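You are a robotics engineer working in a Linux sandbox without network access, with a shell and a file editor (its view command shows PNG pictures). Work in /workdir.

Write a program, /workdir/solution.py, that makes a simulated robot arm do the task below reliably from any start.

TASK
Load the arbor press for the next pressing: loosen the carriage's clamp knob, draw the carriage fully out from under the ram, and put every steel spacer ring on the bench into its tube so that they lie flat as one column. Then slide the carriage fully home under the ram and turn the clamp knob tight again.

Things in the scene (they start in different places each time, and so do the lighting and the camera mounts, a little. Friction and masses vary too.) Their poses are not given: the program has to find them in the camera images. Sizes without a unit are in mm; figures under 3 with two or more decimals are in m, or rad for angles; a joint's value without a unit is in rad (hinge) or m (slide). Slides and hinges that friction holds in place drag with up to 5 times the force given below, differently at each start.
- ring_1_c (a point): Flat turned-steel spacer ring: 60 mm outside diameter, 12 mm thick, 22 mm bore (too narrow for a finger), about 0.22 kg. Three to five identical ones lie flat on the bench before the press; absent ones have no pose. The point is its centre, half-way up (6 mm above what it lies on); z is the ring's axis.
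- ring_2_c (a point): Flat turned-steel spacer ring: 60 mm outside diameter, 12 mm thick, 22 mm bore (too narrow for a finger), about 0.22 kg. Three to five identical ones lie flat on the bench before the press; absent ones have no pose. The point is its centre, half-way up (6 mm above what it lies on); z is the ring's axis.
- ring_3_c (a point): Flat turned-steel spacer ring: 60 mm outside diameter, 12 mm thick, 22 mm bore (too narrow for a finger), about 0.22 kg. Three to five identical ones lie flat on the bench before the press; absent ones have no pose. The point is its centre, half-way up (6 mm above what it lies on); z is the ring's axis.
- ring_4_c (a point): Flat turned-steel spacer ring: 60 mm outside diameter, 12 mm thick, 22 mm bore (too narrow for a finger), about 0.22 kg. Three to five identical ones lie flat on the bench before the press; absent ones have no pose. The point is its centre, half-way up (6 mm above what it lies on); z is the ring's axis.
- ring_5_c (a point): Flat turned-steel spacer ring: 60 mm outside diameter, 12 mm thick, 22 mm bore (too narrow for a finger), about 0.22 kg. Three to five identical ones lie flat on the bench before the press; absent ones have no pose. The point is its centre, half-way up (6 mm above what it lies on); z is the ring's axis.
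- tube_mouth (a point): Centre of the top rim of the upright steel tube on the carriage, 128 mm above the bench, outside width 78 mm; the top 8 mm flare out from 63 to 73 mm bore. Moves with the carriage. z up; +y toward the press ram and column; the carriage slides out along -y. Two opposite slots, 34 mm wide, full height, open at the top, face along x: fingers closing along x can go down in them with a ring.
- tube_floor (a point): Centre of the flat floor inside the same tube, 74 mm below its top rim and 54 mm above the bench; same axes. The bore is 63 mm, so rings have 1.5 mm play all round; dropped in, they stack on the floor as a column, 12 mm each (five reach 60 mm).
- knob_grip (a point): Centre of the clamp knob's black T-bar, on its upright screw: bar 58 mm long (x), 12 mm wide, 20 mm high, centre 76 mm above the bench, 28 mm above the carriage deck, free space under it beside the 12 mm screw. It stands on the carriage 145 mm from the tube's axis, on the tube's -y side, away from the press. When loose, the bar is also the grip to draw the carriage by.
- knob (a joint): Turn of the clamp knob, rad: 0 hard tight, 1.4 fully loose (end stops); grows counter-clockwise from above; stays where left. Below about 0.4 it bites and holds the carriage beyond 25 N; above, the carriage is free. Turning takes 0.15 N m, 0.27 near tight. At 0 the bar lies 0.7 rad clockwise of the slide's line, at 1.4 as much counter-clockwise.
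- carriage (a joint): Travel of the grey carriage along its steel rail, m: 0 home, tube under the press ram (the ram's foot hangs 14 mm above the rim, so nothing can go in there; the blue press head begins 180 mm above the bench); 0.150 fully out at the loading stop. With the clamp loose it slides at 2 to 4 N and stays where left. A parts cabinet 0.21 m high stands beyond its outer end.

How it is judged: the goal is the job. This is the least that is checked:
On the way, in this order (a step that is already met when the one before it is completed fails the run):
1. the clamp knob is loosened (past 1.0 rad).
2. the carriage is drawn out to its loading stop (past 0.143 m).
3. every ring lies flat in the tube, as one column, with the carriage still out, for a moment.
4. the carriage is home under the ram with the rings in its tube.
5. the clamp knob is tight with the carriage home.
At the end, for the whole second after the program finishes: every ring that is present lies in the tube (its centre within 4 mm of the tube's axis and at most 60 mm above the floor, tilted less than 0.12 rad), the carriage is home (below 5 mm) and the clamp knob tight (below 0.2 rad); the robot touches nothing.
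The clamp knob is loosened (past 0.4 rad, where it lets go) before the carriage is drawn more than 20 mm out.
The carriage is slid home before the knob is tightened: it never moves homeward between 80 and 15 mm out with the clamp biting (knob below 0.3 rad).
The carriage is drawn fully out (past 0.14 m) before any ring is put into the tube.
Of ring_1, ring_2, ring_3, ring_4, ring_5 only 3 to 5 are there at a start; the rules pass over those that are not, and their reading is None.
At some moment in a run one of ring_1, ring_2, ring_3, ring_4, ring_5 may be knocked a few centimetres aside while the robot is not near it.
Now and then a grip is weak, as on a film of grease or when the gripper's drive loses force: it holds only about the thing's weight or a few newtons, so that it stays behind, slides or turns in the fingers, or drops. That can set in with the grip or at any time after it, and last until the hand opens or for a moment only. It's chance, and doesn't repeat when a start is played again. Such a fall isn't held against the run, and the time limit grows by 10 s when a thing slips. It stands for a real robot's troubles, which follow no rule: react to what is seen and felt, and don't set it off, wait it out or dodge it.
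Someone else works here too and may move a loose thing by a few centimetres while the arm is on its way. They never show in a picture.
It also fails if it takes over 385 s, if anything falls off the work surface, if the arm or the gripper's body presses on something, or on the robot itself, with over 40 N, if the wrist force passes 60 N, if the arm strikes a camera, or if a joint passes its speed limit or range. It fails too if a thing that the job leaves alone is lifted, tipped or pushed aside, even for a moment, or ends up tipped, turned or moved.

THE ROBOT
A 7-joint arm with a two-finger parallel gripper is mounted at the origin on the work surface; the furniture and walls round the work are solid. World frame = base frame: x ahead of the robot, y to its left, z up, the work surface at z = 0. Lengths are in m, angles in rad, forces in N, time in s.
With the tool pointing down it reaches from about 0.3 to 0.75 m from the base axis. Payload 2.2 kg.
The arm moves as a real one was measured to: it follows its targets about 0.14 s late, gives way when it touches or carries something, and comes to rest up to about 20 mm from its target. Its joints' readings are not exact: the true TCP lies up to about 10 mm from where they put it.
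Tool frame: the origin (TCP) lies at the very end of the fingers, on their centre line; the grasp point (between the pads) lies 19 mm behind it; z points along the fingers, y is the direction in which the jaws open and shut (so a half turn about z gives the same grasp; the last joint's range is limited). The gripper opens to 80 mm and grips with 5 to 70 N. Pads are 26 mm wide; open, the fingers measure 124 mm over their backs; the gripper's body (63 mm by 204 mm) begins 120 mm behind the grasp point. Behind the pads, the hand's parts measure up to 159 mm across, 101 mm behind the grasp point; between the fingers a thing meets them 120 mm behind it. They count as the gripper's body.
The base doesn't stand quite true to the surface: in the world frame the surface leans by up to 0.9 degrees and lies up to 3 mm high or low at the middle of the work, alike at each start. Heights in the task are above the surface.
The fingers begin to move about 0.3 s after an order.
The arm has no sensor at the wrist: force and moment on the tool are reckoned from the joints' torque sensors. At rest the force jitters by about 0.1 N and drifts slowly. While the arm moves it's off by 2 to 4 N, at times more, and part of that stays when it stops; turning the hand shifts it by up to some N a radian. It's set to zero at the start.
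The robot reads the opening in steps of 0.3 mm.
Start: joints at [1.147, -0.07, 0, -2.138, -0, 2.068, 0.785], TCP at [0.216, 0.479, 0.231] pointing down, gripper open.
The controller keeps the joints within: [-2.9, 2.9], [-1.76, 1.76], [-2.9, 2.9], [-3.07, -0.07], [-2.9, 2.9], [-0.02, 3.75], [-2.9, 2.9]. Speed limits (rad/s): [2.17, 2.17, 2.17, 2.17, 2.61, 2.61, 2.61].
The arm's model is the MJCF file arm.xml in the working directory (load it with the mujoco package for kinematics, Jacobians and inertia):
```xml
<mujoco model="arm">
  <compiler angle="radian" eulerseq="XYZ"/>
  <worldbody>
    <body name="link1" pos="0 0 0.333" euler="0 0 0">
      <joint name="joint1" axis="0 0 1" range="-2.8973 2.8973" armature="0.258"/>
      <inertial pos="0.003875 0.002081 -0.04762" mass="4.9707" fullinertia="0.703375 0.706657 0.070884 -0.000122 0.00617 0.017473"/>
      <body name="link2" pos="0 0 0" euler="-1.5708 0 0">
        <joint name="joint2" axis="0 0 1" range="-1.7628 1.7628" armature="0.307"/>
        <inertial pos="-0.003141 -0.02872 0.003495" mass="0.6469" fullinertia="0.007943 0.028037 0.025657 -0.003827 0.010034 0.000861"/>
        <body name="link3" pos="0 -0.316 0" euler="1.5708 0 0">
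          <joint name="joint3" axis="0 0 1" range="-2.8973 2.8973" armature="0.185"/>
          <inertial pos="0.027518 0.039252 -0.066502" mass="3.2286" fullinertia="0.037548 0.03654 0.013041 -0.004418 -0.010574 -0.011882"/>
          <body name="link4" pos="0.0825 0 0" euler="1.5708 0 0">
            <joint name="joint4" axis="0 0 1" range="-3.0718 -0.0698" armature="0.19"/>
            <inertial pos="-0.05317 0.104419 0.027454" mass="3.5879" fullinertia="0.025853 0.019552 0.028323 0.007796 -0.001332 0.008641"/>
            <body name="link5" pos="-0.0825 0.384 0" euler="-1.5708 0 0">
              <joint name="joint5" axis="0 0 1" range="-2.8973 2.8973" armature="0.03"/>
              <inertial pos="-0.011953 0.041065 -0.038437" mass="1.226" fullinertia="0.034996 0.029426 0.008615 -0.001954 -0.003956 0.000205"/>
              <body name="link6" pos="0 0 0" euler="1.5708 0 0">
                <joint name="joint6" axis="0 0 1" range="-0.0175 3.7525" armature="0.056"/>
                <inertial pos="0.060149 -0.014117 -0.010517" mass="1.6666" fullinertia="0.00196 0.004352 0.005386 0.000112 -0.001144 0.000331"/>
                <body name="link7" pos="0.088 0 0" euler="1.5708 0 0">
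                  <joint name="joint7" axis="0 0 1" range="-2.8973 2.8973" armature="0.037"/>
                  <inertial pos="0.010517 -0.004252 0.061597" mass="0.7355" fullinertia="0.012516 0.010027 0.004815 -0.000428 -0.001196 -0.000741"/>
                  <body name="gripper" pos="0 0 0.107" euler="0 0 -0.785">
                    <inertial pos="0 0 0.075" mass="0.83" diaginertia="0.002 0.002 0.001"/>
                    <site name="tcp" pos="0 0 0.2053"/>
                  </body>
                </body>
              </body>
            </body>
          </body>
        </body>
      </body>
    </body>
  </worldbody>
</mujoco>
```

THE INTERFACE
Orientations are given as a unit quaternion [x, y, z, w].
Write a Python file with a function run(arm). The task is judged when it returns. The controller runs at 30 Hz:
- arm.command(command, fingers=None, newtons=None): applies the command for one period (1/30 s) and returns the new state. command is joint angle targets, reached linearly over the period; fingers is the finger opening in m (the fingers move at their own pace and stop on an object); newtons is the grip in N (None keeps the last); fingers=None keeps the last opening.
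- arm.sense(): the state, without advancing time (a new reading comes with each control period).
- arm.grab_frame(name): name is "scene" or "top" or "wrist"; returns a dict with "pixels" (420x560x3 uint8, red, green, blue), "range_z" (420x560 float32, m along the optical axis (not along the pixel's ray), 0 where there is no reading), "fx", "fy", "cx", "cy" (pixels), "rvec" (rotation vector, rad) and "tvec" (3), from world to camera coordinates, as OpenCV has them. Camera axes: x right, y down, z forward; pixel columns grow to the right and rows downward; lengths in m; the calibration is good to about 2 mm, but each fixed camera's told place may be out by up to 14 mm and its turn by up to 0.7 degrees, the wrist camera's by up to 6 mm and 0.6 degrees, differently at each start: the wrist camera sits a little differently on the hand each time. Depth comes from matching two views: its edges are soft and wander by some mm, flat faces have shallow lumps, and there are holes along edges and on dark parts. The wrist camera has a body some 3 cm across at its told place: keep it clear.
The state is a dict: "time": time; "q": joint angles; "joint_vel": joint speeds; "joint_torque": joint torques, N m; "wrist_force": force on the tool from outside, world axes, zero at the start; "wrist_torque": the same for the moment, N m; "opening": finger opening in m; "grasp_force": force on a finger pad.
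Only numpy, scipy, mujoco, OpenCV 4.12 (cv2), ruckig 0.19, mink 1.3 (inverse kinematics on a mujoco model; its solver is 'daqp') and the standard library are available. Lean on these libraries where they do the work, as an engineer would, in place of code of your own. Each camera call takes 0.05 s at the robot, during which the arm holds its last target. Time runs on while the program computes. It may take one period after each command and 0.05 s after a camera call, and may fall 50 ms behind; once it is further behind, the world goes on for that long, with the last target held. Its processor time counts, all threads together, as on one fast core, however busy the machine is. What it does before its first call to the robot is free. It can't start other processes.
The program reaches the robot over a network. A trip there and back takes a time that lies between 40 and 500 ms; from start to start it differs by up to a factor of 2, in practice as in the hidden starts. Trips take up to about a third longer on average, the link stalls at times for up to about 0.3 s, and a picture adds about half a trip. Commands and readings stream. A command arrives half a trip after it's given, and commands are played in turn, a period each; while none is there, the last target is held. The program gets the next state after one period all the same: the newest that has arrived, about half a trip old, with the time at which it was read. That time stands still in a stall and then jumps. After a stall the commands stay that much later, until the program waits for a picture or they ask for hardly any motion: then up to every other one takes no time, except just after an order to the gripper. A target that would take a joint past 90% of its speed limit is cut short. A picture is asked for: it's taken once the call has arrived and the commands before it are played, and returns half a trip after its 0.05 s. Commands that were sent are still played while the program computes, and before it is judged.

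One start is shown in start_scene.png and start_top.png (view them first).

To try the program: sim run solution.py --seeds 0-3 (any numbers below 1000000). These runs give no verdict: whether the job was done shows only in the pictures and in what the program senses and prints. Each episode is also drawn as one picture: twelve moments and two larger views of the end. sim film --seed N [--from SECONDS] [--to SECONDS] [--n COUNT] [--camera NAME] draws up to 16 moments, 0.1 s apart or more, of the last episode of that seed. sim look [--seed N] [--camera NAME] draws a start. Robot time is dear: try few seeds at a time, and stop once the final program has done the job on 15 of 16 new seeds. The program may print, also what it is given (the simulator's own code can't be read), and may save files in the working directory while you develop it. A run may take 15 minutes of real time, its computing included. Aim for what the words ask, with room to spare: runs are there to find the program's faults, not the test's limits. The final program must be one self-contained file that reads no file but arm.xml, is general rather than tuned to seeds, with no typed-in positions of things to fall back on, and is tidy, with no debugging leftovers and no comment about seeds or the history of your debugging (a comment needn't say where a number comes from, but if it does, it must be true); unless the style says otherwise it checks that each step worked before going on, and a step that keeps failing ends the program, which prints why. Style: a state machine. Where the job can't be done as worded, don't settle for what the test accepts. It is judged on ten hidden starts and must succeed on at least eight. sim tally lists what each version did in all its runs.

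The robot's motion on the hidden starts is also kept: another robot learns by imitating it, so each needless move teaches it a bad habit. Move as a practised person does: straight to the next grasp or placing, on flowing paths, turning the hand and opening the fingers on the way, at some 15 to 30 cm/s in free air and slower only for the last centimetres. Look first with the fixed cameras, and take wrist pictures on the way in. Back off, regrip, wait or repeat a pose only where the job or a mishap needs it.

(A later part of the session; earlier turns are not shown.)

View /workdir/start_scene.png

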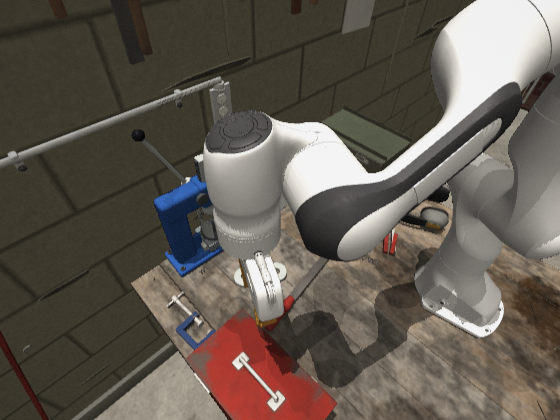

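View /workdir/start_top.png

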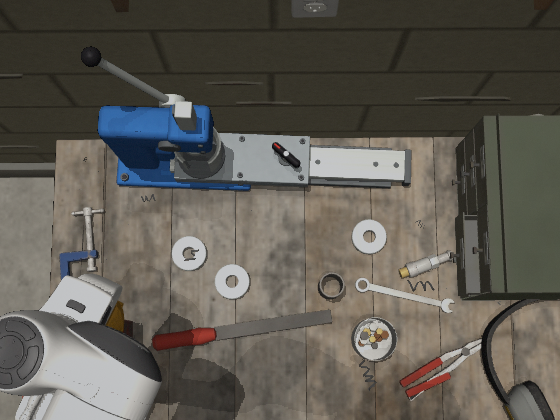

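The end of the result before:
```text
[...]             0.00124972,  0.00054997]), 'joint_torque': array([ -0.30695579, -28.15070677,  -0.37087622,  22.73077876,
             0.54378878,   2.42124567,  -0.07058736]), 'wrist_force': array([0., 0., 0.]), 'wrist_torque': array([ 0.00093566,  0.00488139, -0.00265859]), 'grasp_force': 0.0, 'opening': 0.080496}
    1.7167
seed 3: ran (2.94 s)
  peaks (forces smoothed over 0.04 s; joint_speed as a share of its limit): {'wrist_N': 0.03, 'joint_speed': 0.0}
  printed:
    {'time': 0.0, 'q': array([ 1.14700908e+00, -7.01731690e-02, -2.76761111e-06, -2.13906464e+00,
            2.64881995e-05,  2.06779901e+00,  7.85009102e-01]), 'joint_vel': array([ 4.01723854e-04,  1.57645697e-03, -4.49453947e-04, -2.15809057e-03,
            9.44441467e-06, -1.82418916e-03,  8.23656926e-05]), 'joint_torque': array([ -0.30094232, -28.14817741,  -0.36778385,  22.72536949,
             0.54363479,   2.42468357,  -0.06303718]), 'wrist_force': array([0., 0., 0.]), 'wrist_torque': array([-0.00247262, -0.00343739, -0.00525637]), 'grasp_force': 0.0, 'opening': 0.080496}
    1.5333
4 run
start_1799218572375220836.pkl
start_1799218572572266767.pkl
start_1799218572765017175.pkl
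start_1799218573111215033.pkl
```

```bash
cd /workdir; cat > u.py <<'E'
import pickle,glob,cv2,numpy as np,mujoco
np.set_printoptions(precision=4,suppress=True,linewidth=160)
M=mujoco.MjModel.from_xml_path('arm.xml');D=mujoco.MjData(M)
def fk(q):
    D.qpos[:]=q;mujoco.mj_kinematics(M,D);return D.site_xpos[0].copy(),D.site_xmat[0].reshape(3,3).copy()
def pose(f):
    R=cv2.Rodrigues(np.array(f['rvec'],float))[0];return R.T,-R.T@np.array(f['tvec'])
def cloud(f):
    v,u=np.mgrid[:420,:560];z=f['range_z'];R,c=pose(f)
    return np.dstack([(u-f['cx'])/f['fx']*z,(v-f['cy'])/f['fy']*z,z])@R.T+c
def hm(f,lo=-.01,hi=.15):
    P=cloud(f);im=cv2.applyColorMap(np.clip((P[...,2]-lo)/(hi-lo)*255,0,255).astype(np.uint8),cv2.COLORMAP_TURBO);im[f['range_z']==0]=0;return im
def bgr(f): return f['pixels'][...,::-1].copy()
def load(p): return [pickle.load(open(x,'rb')) for x in sorted(glob.glob(p))]
E
python -c "
from u import *
L=load('data/start_*')
for d in L:
  for n in ('top','scene','wrist'):
    f=d[n];R,c=pose(f);print(n,f['fx'],f['fy'],f['cx'],f['cy'],c,R[:,2],list(f.keys()))
  p,Rt=fk(d['s']['q']);print(Rt.T@(c-p),Rt.T@R,Rt,sep='\n')
d=L[1]
cv2.imwrite('m.png',cv2.resize(np.vstack([np.hstack([bgr(d['top']),hm(d['top'])]),np.hstack([hm(d['top'],-.01,.03),hm(d['wrist'],-.01,.03)])]),None,fx=1.6,fy=1.6))
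"
```

View /workdir/m.png

```text
top 810.571116659794 810.571116659794 271.50416100320905 213.54169334366355 [0.2324 0.2291 1.3897] [ 0.1455  0.0087 -0.9893] ['pixels', 'range_z', 'fx', 'fy', 'cx', 'cy', 'rvec', 'tvec']
scene 324.8101819645978 324.8101819645978 274.5163857522341 208.96209478133184 [0.0047 0.6398 0.7842] [ 0.5093 -0.4233 -0.7493] ['pixels', 'range_z', 'fx', 'fy', 'cx', 'cy', 'rvec', 'tvec']
wrist 319.30070596800545 319.30070596800545 280.90510138514713 213.75023974652953 [0.2437 0.5471 0.4157] [-0.1014 -0.2254 -0.969 ] ['pixels', 'range_z', 'fx', 'fy', 'cx', 'cy', 'rvec', 'tvec']
[ 0.0742 -0.0028 -0.1851]
[[ 0.     -0.9693 -0.2461]
 [ 1.     -0.0001  0.0003]
 [-0.0003 -0.2461  0.9693]]
[[ 0.4112  0.9116 -0.0004]
 [ 0.9116 -0.4112 -0.001 ]
 [-0.0011  0.     -1.    ]]
top 810.571116659794 810.571116659794 271.50416100320905 213.54169334366355 [0.2402 0.2175 1.4206] [ 0.1524  0.0085 -0.9883] ['pixels', 'range_z', 'fx', 'fy', 'cx', 'cy', 'rvec', 'tvec']
scene 324.8101819645978 324.8101819645978 274.5163857522341 208.96209478133184 [-0.0099  0.6386  0.7948] [ 0.5017 -0.4289 -0.7512] ['pixels', 'range_z', 'fx', 'fy', 'cx', 'cy', 'rvec', 'tvec']
wrist 319.30070596800545 319.30070596800545 280.90510138514713 213.75023974652953 [0.2437 0.5471 0.4157] [-0.1014 -0.2254 -0.969 ] ['pixels', 'range_z', 'fx', 'fy', 'cx', 'cy', 'rvec', 'tvec']
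[ 0.0742 -0.0029 -0.1851]
[[ 0.     -0.9693 -0.2461]
 [ 1.     -0.      0.0003]
 [-0.0003 -0.2461  0.9693]]
[[ 0.4112  0.9115 -0.0005]
 [ 0.9115 -0.4112 -0.001 ]
 [-0.0011 -0.     -1.    ]]
top 810.571116659794 810.571116659794 271.50416100320905 213.54169334366355 [0.226  0.2173 1.4274] [ 0.1685  0.0146 -0.9856] ['pixels', 'range_z', 'fx', 'fy', 'cx', 'cy', 'rvec', 'tvec']
scene 324.8101819645978 324.8101819645978 274.5163857522341 208.96209478133184 [-0.0221  0.6252  0.7899] [ 0.4953 -0.4301 -0.7548] ['pixels', 'range_z', 'fx', 'fy', 'cx', 'cy', 'rvec', 'tvec']
wrist 319.30070596800545 319.30070596800545 280.90510138514713 213.75023974652953 [0.2437 0.5471 0.4157] [-0.1014 -0.2254 -0.969 ] ['pixels', 'range_z', 'fx', 'fy', 'cx', 'cy', 'rvec', 'tvec']
[ 0.0742 -0.0029 -0.1851]
[[ 0.     -0.9692 -0.2461]
 [ 1.     -0.0001  0.0003]
 [-0.0003 -0.2461  0.9692]]
[[ 0.4112  0.9115 -0.0005]
 [ 0.9115 -0.4112 -0.001 ]
 [-0.0011 -0.     -1.    ]]
top 810.571116659794 810.571116659794 271.50416100320905 213.54169334366355 [0.2426 0.2366 1.4005] [ 0.169   0.0079 -0.9856] ['pixels', 'range_z', 'fx', 'fy', 'cx', 'cy', 'rvec', 'tvec']
scene 324.8101819645978 324.8101819645978 274.5163857522341 208.96209478133184 [-0.0149  0.619   0.7891] [ 0.4821 -0.4441 -0.7552] ['pixels', 'range_z', 'fx', 'fy', 'cx', 'cy', 'rvec', 'tvec']
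wrist 319.30070596800545 319.30070596800545 280.90510138514713 213.75023974652953 [0.2437 0.5471 0.4157] [-0.1014 -0.2254 -0.969 ] ['pixels', 'range_z', 'fx', 'fy', 'cx', 'cy', 'rvec', 'tvec']
[ 0.0742 -0.0029 -0.1851]
[[ 0.0001 -0.9693 -0.246 ]
 [ 1.     -0.      0.0003]
 [-0.0003 -0.246   0.9693]]
[[ 0.4112  0.9115 -0.0005]
 [ 0.9115 -0.4112 -0.001 ]
 [-0.0011 -0.     -1.    ]]
```

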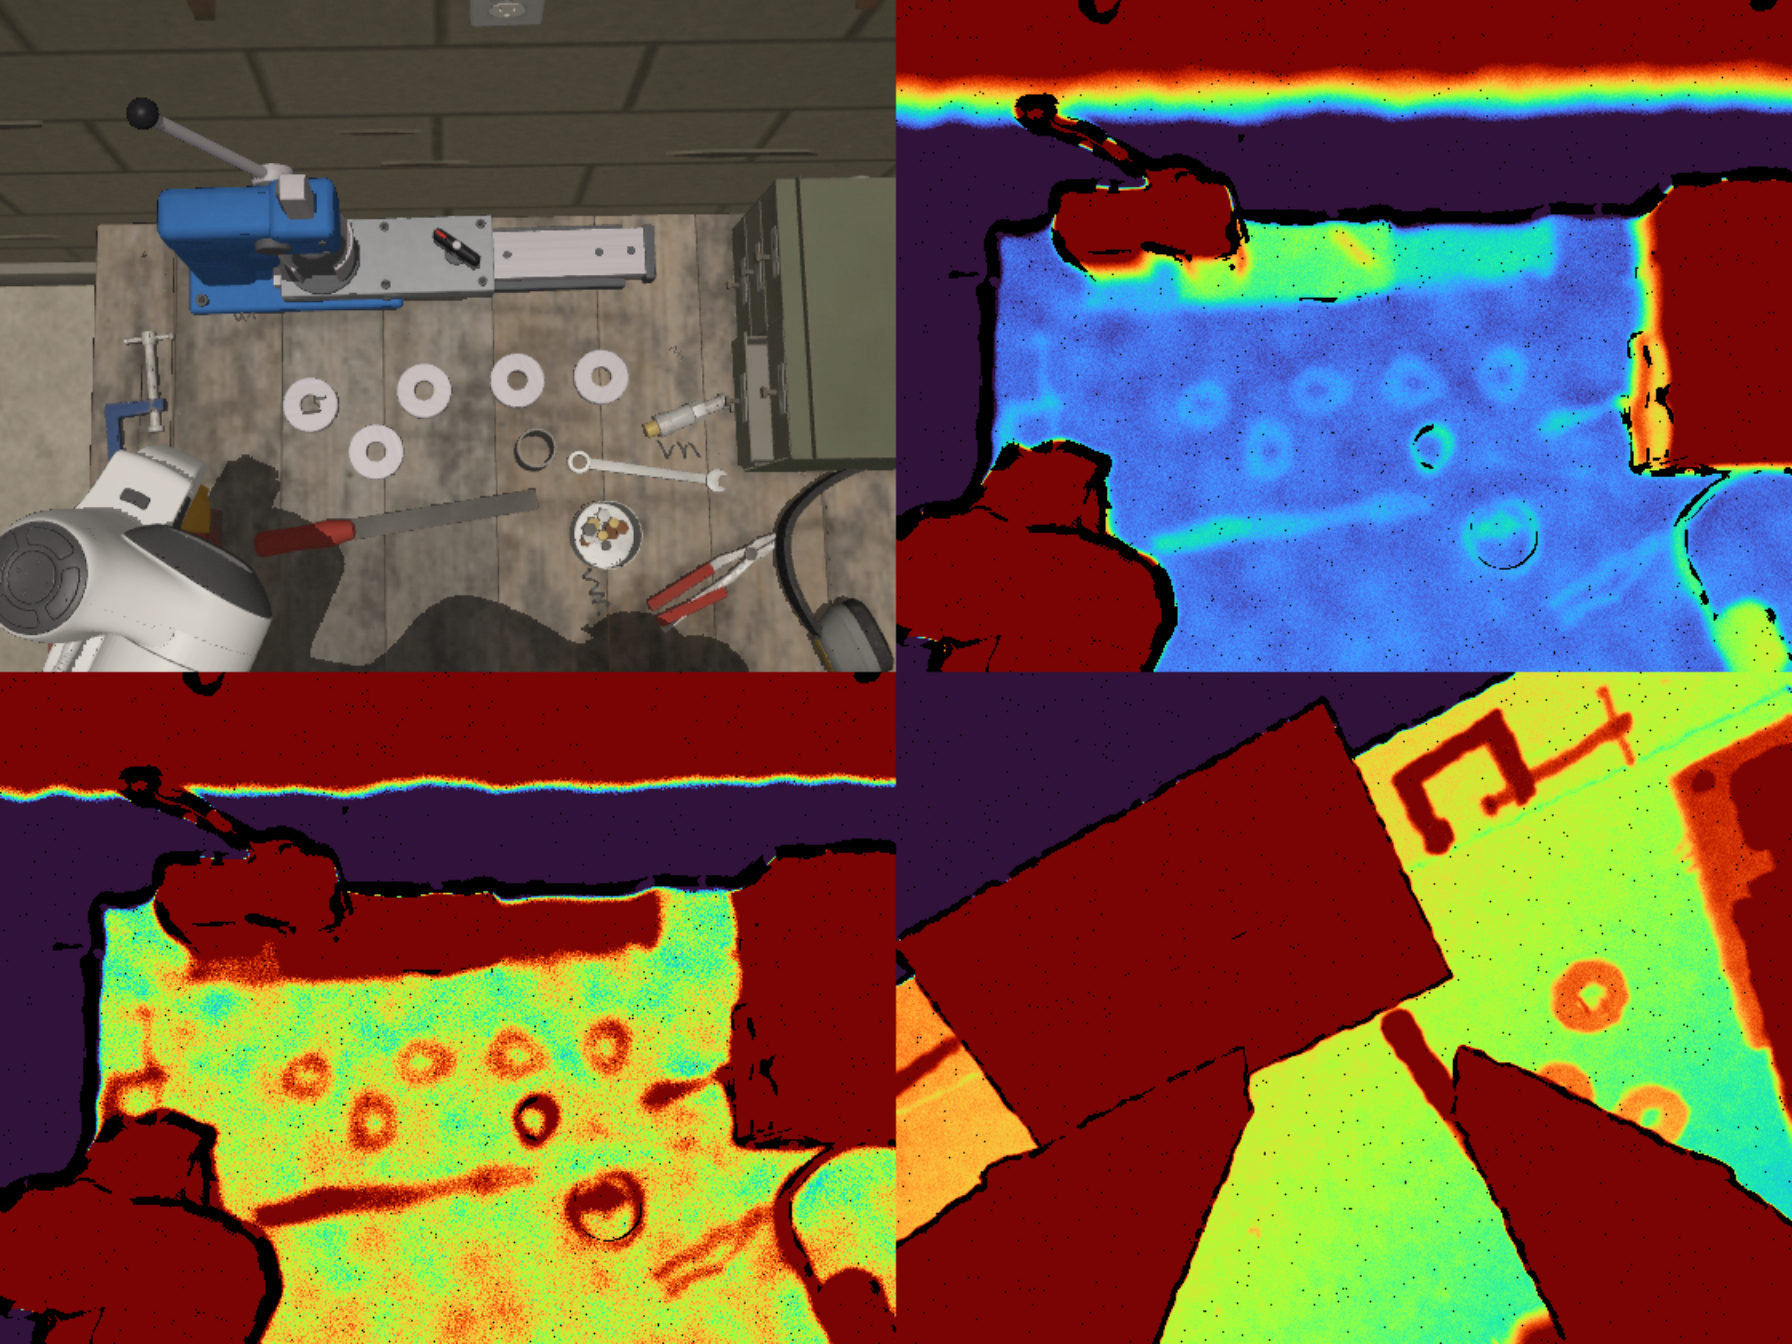

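```bash
cd /workdir; cat >> u.py <<'E'
def ortho(f,z,x0,x1,y0,y1,res=.001,img=None):
    X,Y=np.meshgrid(np.arange(x1,x0,-res),np.arange(y1,y0,-res),indexing='ij')
    R,c=pose(f);P=(np.dstack([X,Y,X*0+z])-c)@R
    return cv2.remap(bgr(f) if img is None else img,(P[...,0]/P[...,2]*f['fx']+f['cx']).astype('f4'),(P[...,1]/P[...,2]*f['fy']+f['cy']).astype('f4'),cv2.INTER_CUBIC)
E
python -c "
from u import *
L=load('data/start_*')
ims=[]
for d in L:
  im=ortho(d['top'],.055,.2,.75,-.2,.7)
  for x in np.arange(.2,.75,.1): cv2.line(im,(0,int((.75-x)*1000)),(900,int((.75-x)*1000)),(0,255,255),1);cv2.putText(im,f'{x:.1f}',(0,int((.75-x)*1000)),0,.5,(0,255,255))
  for y in np.arange(-.2,.7,.1): cv2.line(im,(int((.7-y)*1000),0),(int((.7-y)*1000),600),(0,255,255),1);cv2.putText(im,f'{y:.1f}',(int((.7-y)*1000),15),0,.5,(0,255,255))
  ims.append(im)
  P=cloud(d['top']);print(P[140,130],P[120,180],P[57,90],P[200,520],P[20,280],P[60,280],P[100,280],P[270,280])
cv2.imwrite('m.png',np.vstack([np.hstack(ims[:2]),np.hstack(ims[2:])]))
P=cloud(L[0]['wrist']);print(P[170,60],P[100,220])
"
```

View /workdir/m.png

```text
[0.5099 0.4401 0.2566] [ 0.6994  0.4418 -0.343 ] [0.7092 0.549  0.0484] [ 0.4205 -0.1298  0.1976] [0.7079 0.2208 0.1996] [0.707  0.2211 0.0176] [ 0.7086  0.2213 -0.2359] [0.3385 0.2286 0.0023]
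[0.5319 0.4346 0.2587] [0.5425 0.3526 0.3261] [0.7147 0.5325 0.1087] [ 0.4422 -0.1473  0.2113] [0.7205 0.211  0.2427] [0.724  0.2109 0.053 ] [ 0.7133  0.2111 -0.1534] [0.3578 0.2159 0.0127]
[0.5492 0.4459 0.2399] [0.5549 0.3597 0.3173] [0.6157 0.4647 0.4159] [ 0.4413 -0.1411  0.2147] [0.7309 0.2126 0.2437] [0.7279 0.2143 0.0778] [ 0.7308  0.2165 -0.1594] [0.3663 0.2265 0.0211]
[0.5581 0.4584 0.2206] [0.5687 0.3751 0.2889] [0.2426 0.2366 1.4005] [ 0.4645 -0.1226  0.2158] [0.7243 0.2322 0.2745] [0.7266 0.2319 0.103 ] [ 0.721   0.2316 -0.0983] [0.381  0.2335 0.0252]
[0.0529 0.5979 0.1331] [0.2077 0.5923 0.1305]
```

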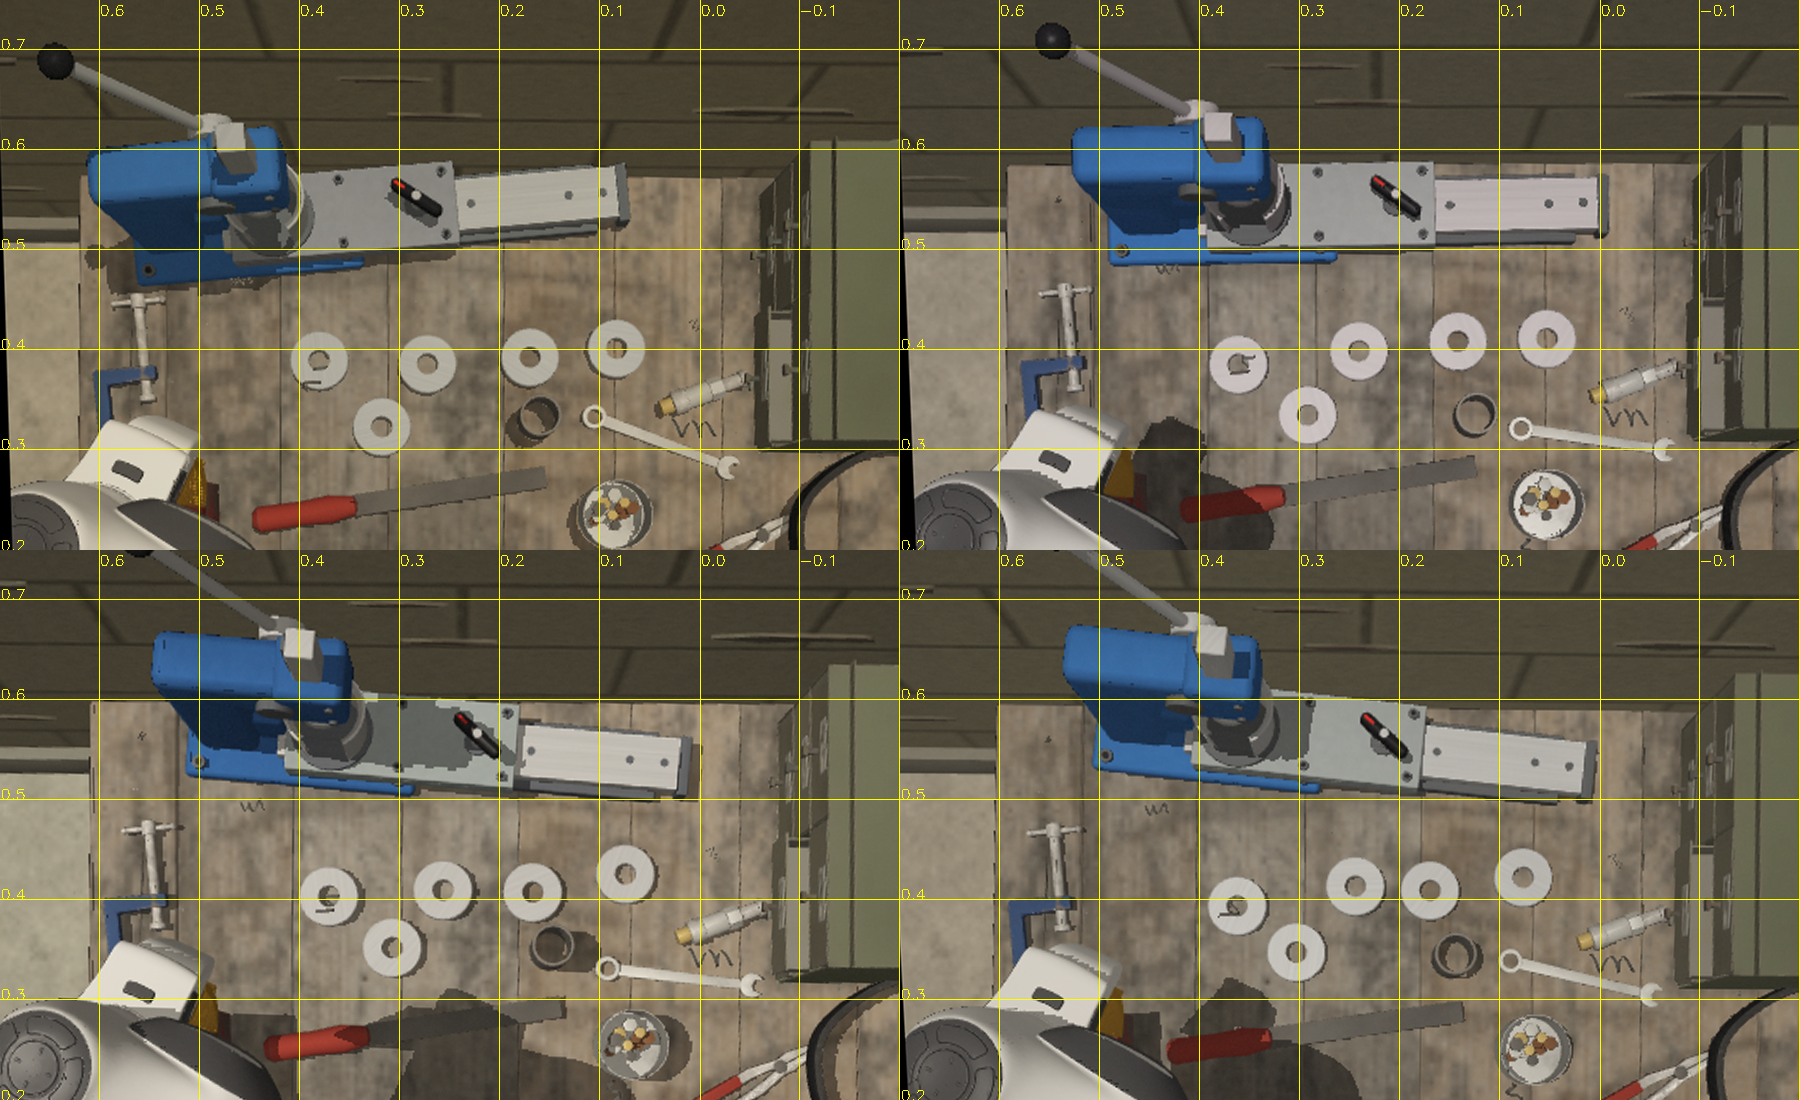

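```bash
cd /workdir; cat > probe1.py <<'E'
import pickle,time,numpy as np,mujoco,mink
from scipy.spatial.transform import Rotation as Ro
M=mujoco.MjModel.from_xml_path('arm.xml');C=mink.Configuration(M)
T=mink.FrameTask('tcp','site',1.,.5,lm_damping=1e-3);PT=mink.PostureTask(M,np.array([0,0,.02,0,0,0,0]))
PT.set_target(np.zeros(7))
def rot(yaw,tilt): return (Ro.from_euler('z',yaw)*Ro.from_euler('x',np.pi)*Ro.from_euler('y',tilt)).as_matrix()
def ik(q,x):
    C.update(q);T.set_target(mink.SE3.from_rotation_and_translation(mink.SO3.from_matrix(rot(x[3],x[4])),x[:3]))
    for i in range(3): C.integrate_inplace(mink.solve_ik(C,[T,PT],1.,'daqp',1e-8),1.)
    return C.q.copy()
def run(arm):
    s=arm.sense();q=s['q'].copy();log=[];fr=[]
    x=np.array([.216,.479,.231,1.147,0])
    fr.append((arm.grab_frame('top'),arm.sense(),'top'))
    for g,Tm,fg in [((.45,.2,.22,.87,0),2.2,.08),((.5,.19,.16,1.57,.2),1.2,.04),((.40,.25,.12,1.57,0),1.2,.06),((.40,.25,.06,1.57,0),.8,.08),((.40,.12,.1,1.57,0),1.,0.),((.40,.12,.1,.6,0),1.,0.08)]:
        g=np.array(g);n=int(Tm*30)
        for i in range(1,n+1):
            u=i/n;u=u**3*(10-15*u+6*u*u);q=ik(q,x+(g-x)*u);log.append((q,arm.command(q,fg)))
        x=g
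        fr.append((arm.grab_frame('wrist'),arm.sense(),'early'))
        for i in range(25): log.append((q,arm.command(q)))
        fr.append((arm.grab_frame('wrist'),arm.sense(),'late'))
    fr.append((arm.grab_frame('scene'),arm.sense(),'scene'))
    pickle.dump((log,fr),open(f'/workdir/data/p1_{time.time_ns()}.pkl','wb'))
E
python -c "
from probe1 import *
print(rot(1.57,.2))"; sim run probe1.py --seeds 1; sim run probe1.py --seeds 2
```

```text
[[ 7.80453194e-04  9.99999683e-01  1.58205695e-04]
 [ 9.80066267e-01 -7.96326711e-04  1.98669268e-01]
 [ 1.98669331e-01  1.24900090e-16 -9.80066578e-01]]
seed 1: ran (18.73 s)
  peaks (forces smoothed over 0.04 s; joint_speed as a share of its limit): {'wrist_N': 1.43, 'joint_speed': 0.64}
seed 1 drawn, picture: /workdir/pics/film_5_1.png
1 run
seed 2: ran (20.58 s, 0.06 s of it while the program computed)
  peaks (forces smoothed over 0.04 s; joint_speed as a share of its limit): {'wrist_N': 1.44, 'joint_speed': 0.65}; upsets: ['ring_1 was moved 19 mm at 5.5 s']
seed 2 drawn, picture: /workdir/pics/film_6_2.png
1 run
```

```bash
cd /workdir; python -c "
from u import *
for k,(log,fr) in enumerate(load('data/p1_*')):
  for i,(q,s) in enumerate(log):
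    if i%8==0 and k==0:
      p,R=fk(q);p2,R2=fk(s['q']);print(i,round(s['time'],2),p,(p2-p)*1000,(s['q']-q)*1000,s['wrist_force'].round(1),round(s['opening'],4))
  for f,s,n in fr[1:-1]:
    R,c=pose(f);p,Rt=fk(s['q']);print(n,s['time'],Rt.T@(c-p))
  W=[f for f,s,n in fr if n=='late']
  cv2.imwrite(f'm{k}.png',np.vstack([np.hstack([bgr(f) for f in W[:3]]),np.hstack([hm(f,0,.3) for f in W[:3]]),np.hstack([bgr(f) for f in W[3:]])]))
"
```

View /workdir/m0.png

View /workdir/pics/film_5_1.png

```text
0 0.28 [0.216 0.479 0.231] [-0.2898 -0.8527 -0.3806] [-0.1588 -1.3608 -0.0104 -2.3256  0.0098 -0.1646 -0.1288] [ 0.1 -0.   0. ] 0.0805
8 0.55 [0.2208 0.4733 0.2308] [-5.0715  4.873  -0.1348] [12.6958  7.8326 -0.0182  8.9419  0.0247 -2.1503  7.0286] [-0.   0.   0.2] 0.0805
16 0.78 [0.2421 0.4478 0.2298] [-26.192   30.1221   0.7832] [ 71.3165  45.8426  -0.0182  54.6459   0.0137 -10.0604  40.907 ] [-0.4  0.4  0.1] 0.0802
24 1.07 [0.2819 0.4005 0.2279] [-52.31    66.2568  -1.844 ] [156.6982 101.2897  -0.5002 110.6919  -0.0179 -20.4621 103.303 ] [-1.1  1.5  0.5] 0.0799
32 1.3 [0.333  0.3395 0.2255] [-74.3993  98.2779  -3.3074] [245.3045 120.1322  -3.2183 127.087    0.0166 -29.1014 160.6617] [-0.7  1.9  1.2] 0.0799
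40 1.62 [0.3841 0.2785 0.2231] [-67.8474  90.6637  -1.1872] [242.1256  57.4341  -7.4088  63.4172  -0.0114 -30.8091 158.4074] [0.2 1.9 0. ] 0.0799
48 1.86 [0.4239 0.2312 0.2212] [-60.35    78.4472  -0.9765] [214.1416   3.8644  -8.4499   6.488    0.026  -24.6336 138.9574] [-1.6  0.6  0.1] 0.0799
56 2.15 [0.4452 0.2057 0.2202] [-34.7832  40.718   -0.7299] [115.9083 -20.9955  -8.5214 -20.8711  -0.0049 -15.7639  75.6234] [-0.7  0.2 -0.8] 0.0799
64 2.39 [0.45 0.2  0.22] [-17.9818  11.5648  -0.2945] [ 45.154  -26.2518  -8.5163 -26.9513   0.0364  -8.1662  32.2987] [-0.4  0.9 -0.5] 0.0799
72 3.07 [0.45 0.2  0.22] [-7.4127 -2.5844 -2.3416] [  9.4057 -13.9236  -8.5326 -19.4014  -0.0026  -2.8387  12.3997] [-1.8  1.2 -0.6] 0.0799
80 3.33 [0.45 0.2  0.22] [-7.4031 -2.5749 -2.3384] [  9.3929 -13.9028  -8.5091 -19.3742  -0.0016  -2.8289  12.4146] [-1.7  1.4 -0.7] 0.0799
88 3.6 [0.45 0.2  0.22] [-7.402  -2.5804 -2.324 ] [  9.3898 -13.9488  -8.5213 -19.3921   0.0055  -2.8248  12.4208] [-1.7  1.4 -0.8] 0.0799
96 4.22 [0.4518 0.1996 0.2179] [-9.1761 -2.2181 -0.207 ] [ 13.2291 -15.1784  -8.5195 -13.5141  -3.8363 -16.2675  43.1092] [-1.8  1.3 -0.7] 0.0799
104 4.47 [0.4649 0.197  0.2021] [-20.8455   0.9386  15.5359] [  45.2606  -32.2899   -8.5254   20.1664  -47.7911 -101.6394  267.7175] [-2.3  0.9 -1. ] 0.0799
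112 4.73 [0.4851 0.193  0.1779] [-26.9332   3.327   32.6395] [  83.7764  -76.5606   -8.4981   19.777  -152.0293 -134.1988  524.5146] [-1.1  1.1  0.3] 0.0602
120 5.0 [0.4982 0.1904 0.1621] [-23.6899   2.1925  26.554 ] [  72.2473  -99.1023   -8.5159  -35.9181 -150.6723  -50.7832  461.6181] [-0.3 -0.1  0.5] 0.0406
128 5.62 [0.5  0.19 0.16] [-5.3251 -6.7931 -4.0063] [  7.2325  -7.8073  -8.4802 -16.6332 -25.9787   1.5432  24.7139] [0.6 1.5 0.5] 0.0399
136 5.89 [0.5  0.19 0.16] [-4.4246 -6.5378 -3.158 ] [  7.2305  -7.8114  -8.4974 -14.7403 -25.9337   1.5426  21.6838] [0.4 1.3 0.3] 0.0399
144 6.17 [0.5  0.19 0.16] [-4.438  -6.5291 -3.164 ] [  7.2485  -7.813   -8.4915 -14.7529 -25.9417   1.5312  21.4345] [0.4 1.1 0.4] 0.0399
152 6.75 [0.5  0.19 0.16] [-4.425  -6.5418 -3.1654] [  7.1774  -7.7738  -8.4692 -14.7062 -25.8939   1.4964  21.3288] [0.4 1.4 0.5] 0.0399
160 7.04 [0.4896 0.1962 0.1559] [  5.913  -12.7564   0.9623] [-19.6254   6.1946  -8.4812  12.2589  -0.027  -13.4538 -20.2027] [0.4 1.3 0.5] 0.0399
168 7.29 [0.4552 0.2169 0.1421] [ 38.86   -30.1125  14.517 ] [-109.5789   42.4773   -4.3104   88.6634   90.5213  -51.1125 -169.6844] [1.2 0.1 1. ] 0.0434
176 7.55 [0.4171 0.2398 0.1268] [ 58.1004 -32.3572  18.1552] [-162.0379   62.7476   -0.4894  120.9415  164.1781  -51.8488 -279.451 ] [1.1 1.  0.3] 0.0596
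184 7.83 [0.4005 0.2497 0.1202] [ 37.6117 -16.0609   4.9056] [-102.7908   55.5478    2.2177   79.7275  104.3473  -22.0812 -181.5741] [2.  1.6 0.2] 0.0599
192 8.49 [0.4  0.25 0.12] [ 0.7108  4.4106 -6.5655] [ -4.9714  34.4373   3.1158  26.2134  27.6498 -11.879  -31.3579] [2.4 1.8 0.8] 0.0599
200 8.74 [0.4  0.25 0.12] [ 0.7023  4.4054 -6.5745] [ -4.9385  34.4443   3.0935  26.2007  27.6167 -11.8836 -31.3412] [2.3 1.7 0.9] 0.0599
208 9.03 [0.4  0.25 0.12] [ 0.6989  4.414  -6.5738] [ -4.9437  34.4526   3.1092  26.2144  27.643  -11.8962 -31.3485] [2.4 1.7 0.9] 0.0599
216 9.67 [0.4    0.25   0.1179] [ 0.7015  4.4129 -4.4481] [ -4.9325  30.4099   3.1021  27.9879  27.6169 -17.7    -31.3435] [2.3 1.9 0.8] 0.0599
224 9.93 [0.4  0.25 0.09] [ 0.7617  4.4508 23.2581] [ -4.9252 -25.9216   3.1144  47.1914  27.6323 -92.5254 -31.3373] [2.1 1.9 1.1] 0.0599
232 10.19 [0.4    0.25   0.0621] [-1.3193  2.7097 40.8534] [  -4.9505  -83.7599    3.1242   30.5683   27.6249 -121.5825  -31.3588] [2.7 1.9 2.1] 0.0718
240 10.82 [0.4  0.25 0.06] [-4.1657 -0.1158 -2.0505] [ -4.9425   3.057    3.1162   0.629   27.6631 -10.1079 -31.342 ] [2.2 2.  0.4] 0.0799
248 11.13 [0.4  0.25 0.06] [-4.0198 -0.0375 -1.9829] [ -4.9333   3.0048   3.0965   0.642   27.649   -9.6504 -31.3119] [2.4 2.1 0.7] 0.0799
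256 11.4 [0.4  0.25 0.06] [-4.0195 -0.0514 -1.9922] [ -4.9516   3.0245   3.0928   0.6442  27.633   -9.6599 -31.3429] [2.4 2.  0.6] 0.0799
264 12.0 [0.4    0.2489 0.0603] [-4.0336  1.0679 -2.3432] [ -2.9376   5.2872   3.107    2.4682  27.6426  -9.2348 -29.3299] [2.5 1.8 0.4] 0.0799
272 12.27 [0.4    0.216  0.0705] [ -4.034   33.961  -12.4597] [58.551  70.7338  3.0926 52.9095 27.6504  5.7678 32.1712] [2.4 2.1 0.4] 0.0799
280 12.53 [0.4    0.154  0.0895] [  0.9479  83.5711 -31.1189] [160.8335 179.2939   1.1993 119.5311  23.5723  47.214  150.147 ] [1.4 4.1 0.5] 0.0693
288 12.74 [0.4    0.1211 0.0997] [  9.0784  72.9998 -32.1313] [146.2405 177.4613  -2.6224 103.7718  22.5515  63.1917 138.7709] [1.  2.8 0.4] 0.0484
296 13.41 [0.4  0.12 0.1 ] [ 5.0252  3.3051 -5.3878] [ 2.6308 30.3081 -5.1315 15.8879 20.6554 12.7001  0.6305] [1.8 1.6 0.2] 0.0003
304 13.64 [0.4  0.12 0.1 ] [ 4.8979  3.2615 -5.4811] [ 2.6351 30.2998 -5.1398 15.6352 20.6219 12.7192  0.6232] [2.  1.8 0.4] 0.0003
312 13.9 [0.4  0.12 0.1 ] [ 4.8981  3.2746 -5.4814] [ 2.6616 30.3068 -5.1416 15.6398 20.6381 12.7287  0.6412] [2.  1.9 0.5] 0.0003
320 14.59 [0.4  0.12 0.1 ] [ 4.8883  3.2626 -5.488 ] [  2.6539  30.2971  -5.1562  15.6122  20.6389  12.7299 -18.0093] [2.  1.8 0.4] 0.0003
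328 14.85 [0.4  0.12 0.1 ] [ 4.881  3.262 -5.499] [   2.657    30.3297   -5.1546   15.6232   20.6347   12.7122 -307.2002] [1.9 1.8 0.5] 0.0003
336 15.14 [0.4  0.12 0.1 ] [ 4.8998  3.2788 -5.4872] [   2.6713   30.3319   -5.1502   15.6498   20.6608   12.7389 -563.9121] [1.1 0.1 0.7] 0.0147
344 15.39 [0.4  0.12 0.1 ] [ 4.8856  3.261  -5.4904] [   2.665    30.3071   -5.167    15.6206   20.6275   12.7126 -372.3192] [ 0.4  0.1 -0.4] 0.0393
352 16.02 [0.4  0.12 0.1 ] [ 4.8598  3.2486 -5.5055] [  2.6369  30.2883  -5.1363  15.5612  20.592   12.7155 -31.2171] [-2.1 -0.1 -0.7] 0.0799
360 16.32 [0.4  0.12 0.1 ] [ 4.8428  3.2465 -5.5249] [  2.6566  30.3178  -5.162   15.5431  20.627   12.7162 -29.7814] [-2.1 -0.  -0.7] 0.0799
368 16.52 [0.4  0.12 0.1 ] [ 4.8359  3.265  -5.5263] [  2.6738  30.3278  -5.1362  15.5535  20.6475  12.7009 -29.7157] [-2.1 -0.2 -0.9] 0.0799
early 2.775 [ 0.0737 -0.0039 -0.1855]
late 4.0167 [ 0.0742 -0.0028 -0.1851]
early 5.5583 [ 0.0741 -0.0042 -0.1861]
late 6.7167 [ 0.0742 -0.0028 -0.1851]
early 8.3167 [ 0.0739 -0.0015 -0.1856]
late 9.5417 [ 0.0742 -0.0029 -0.1851]
early 10.7083 [ 0.0741 -0.0032 -0.1907]
late 11.875 [ 0.0742 -0.0029 -0.1851]
early 13.2417 [ 0.0771  0.0002 -0.1829]
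late 14.45 [ 0.0742 -0.0028 -0.1851]
early 15.825 [ 0.0741 -0.0048 -0.1851]
late 17.025 [ 0.0742 -0.0028 -0.1851]
early 2.9833 [ 0.0734 -0.0041 -0.1855]
late 4.2667 [ 0.0742 -0.0029 -0.1851]
early 6.0833 [ 0.0738 -0.0045 -0.1857]
late 7.4 [ 0.0741 -0.0029 -0.1851]
early 9.0917 [ 0.074  -0.0015 -0.1856]
late 10.3583 [ 0.0741 -0.0029 -0.1851]
early 11.5917 [ 0.0741 -0.0032 -0.1914]
late 12.9167 [ 0.0741 -0.0029 -0.1851]
early 14.4167 [ 0.0772  0.0006 -0.1832]
late 15.7167 [ 0.0742 -0.0029 -0.1851]
early 17.25 [ 0.0741 -0.0041 -0.1851]
late 18.6 [ 0.0742 -0.0029 -0.1851]
```

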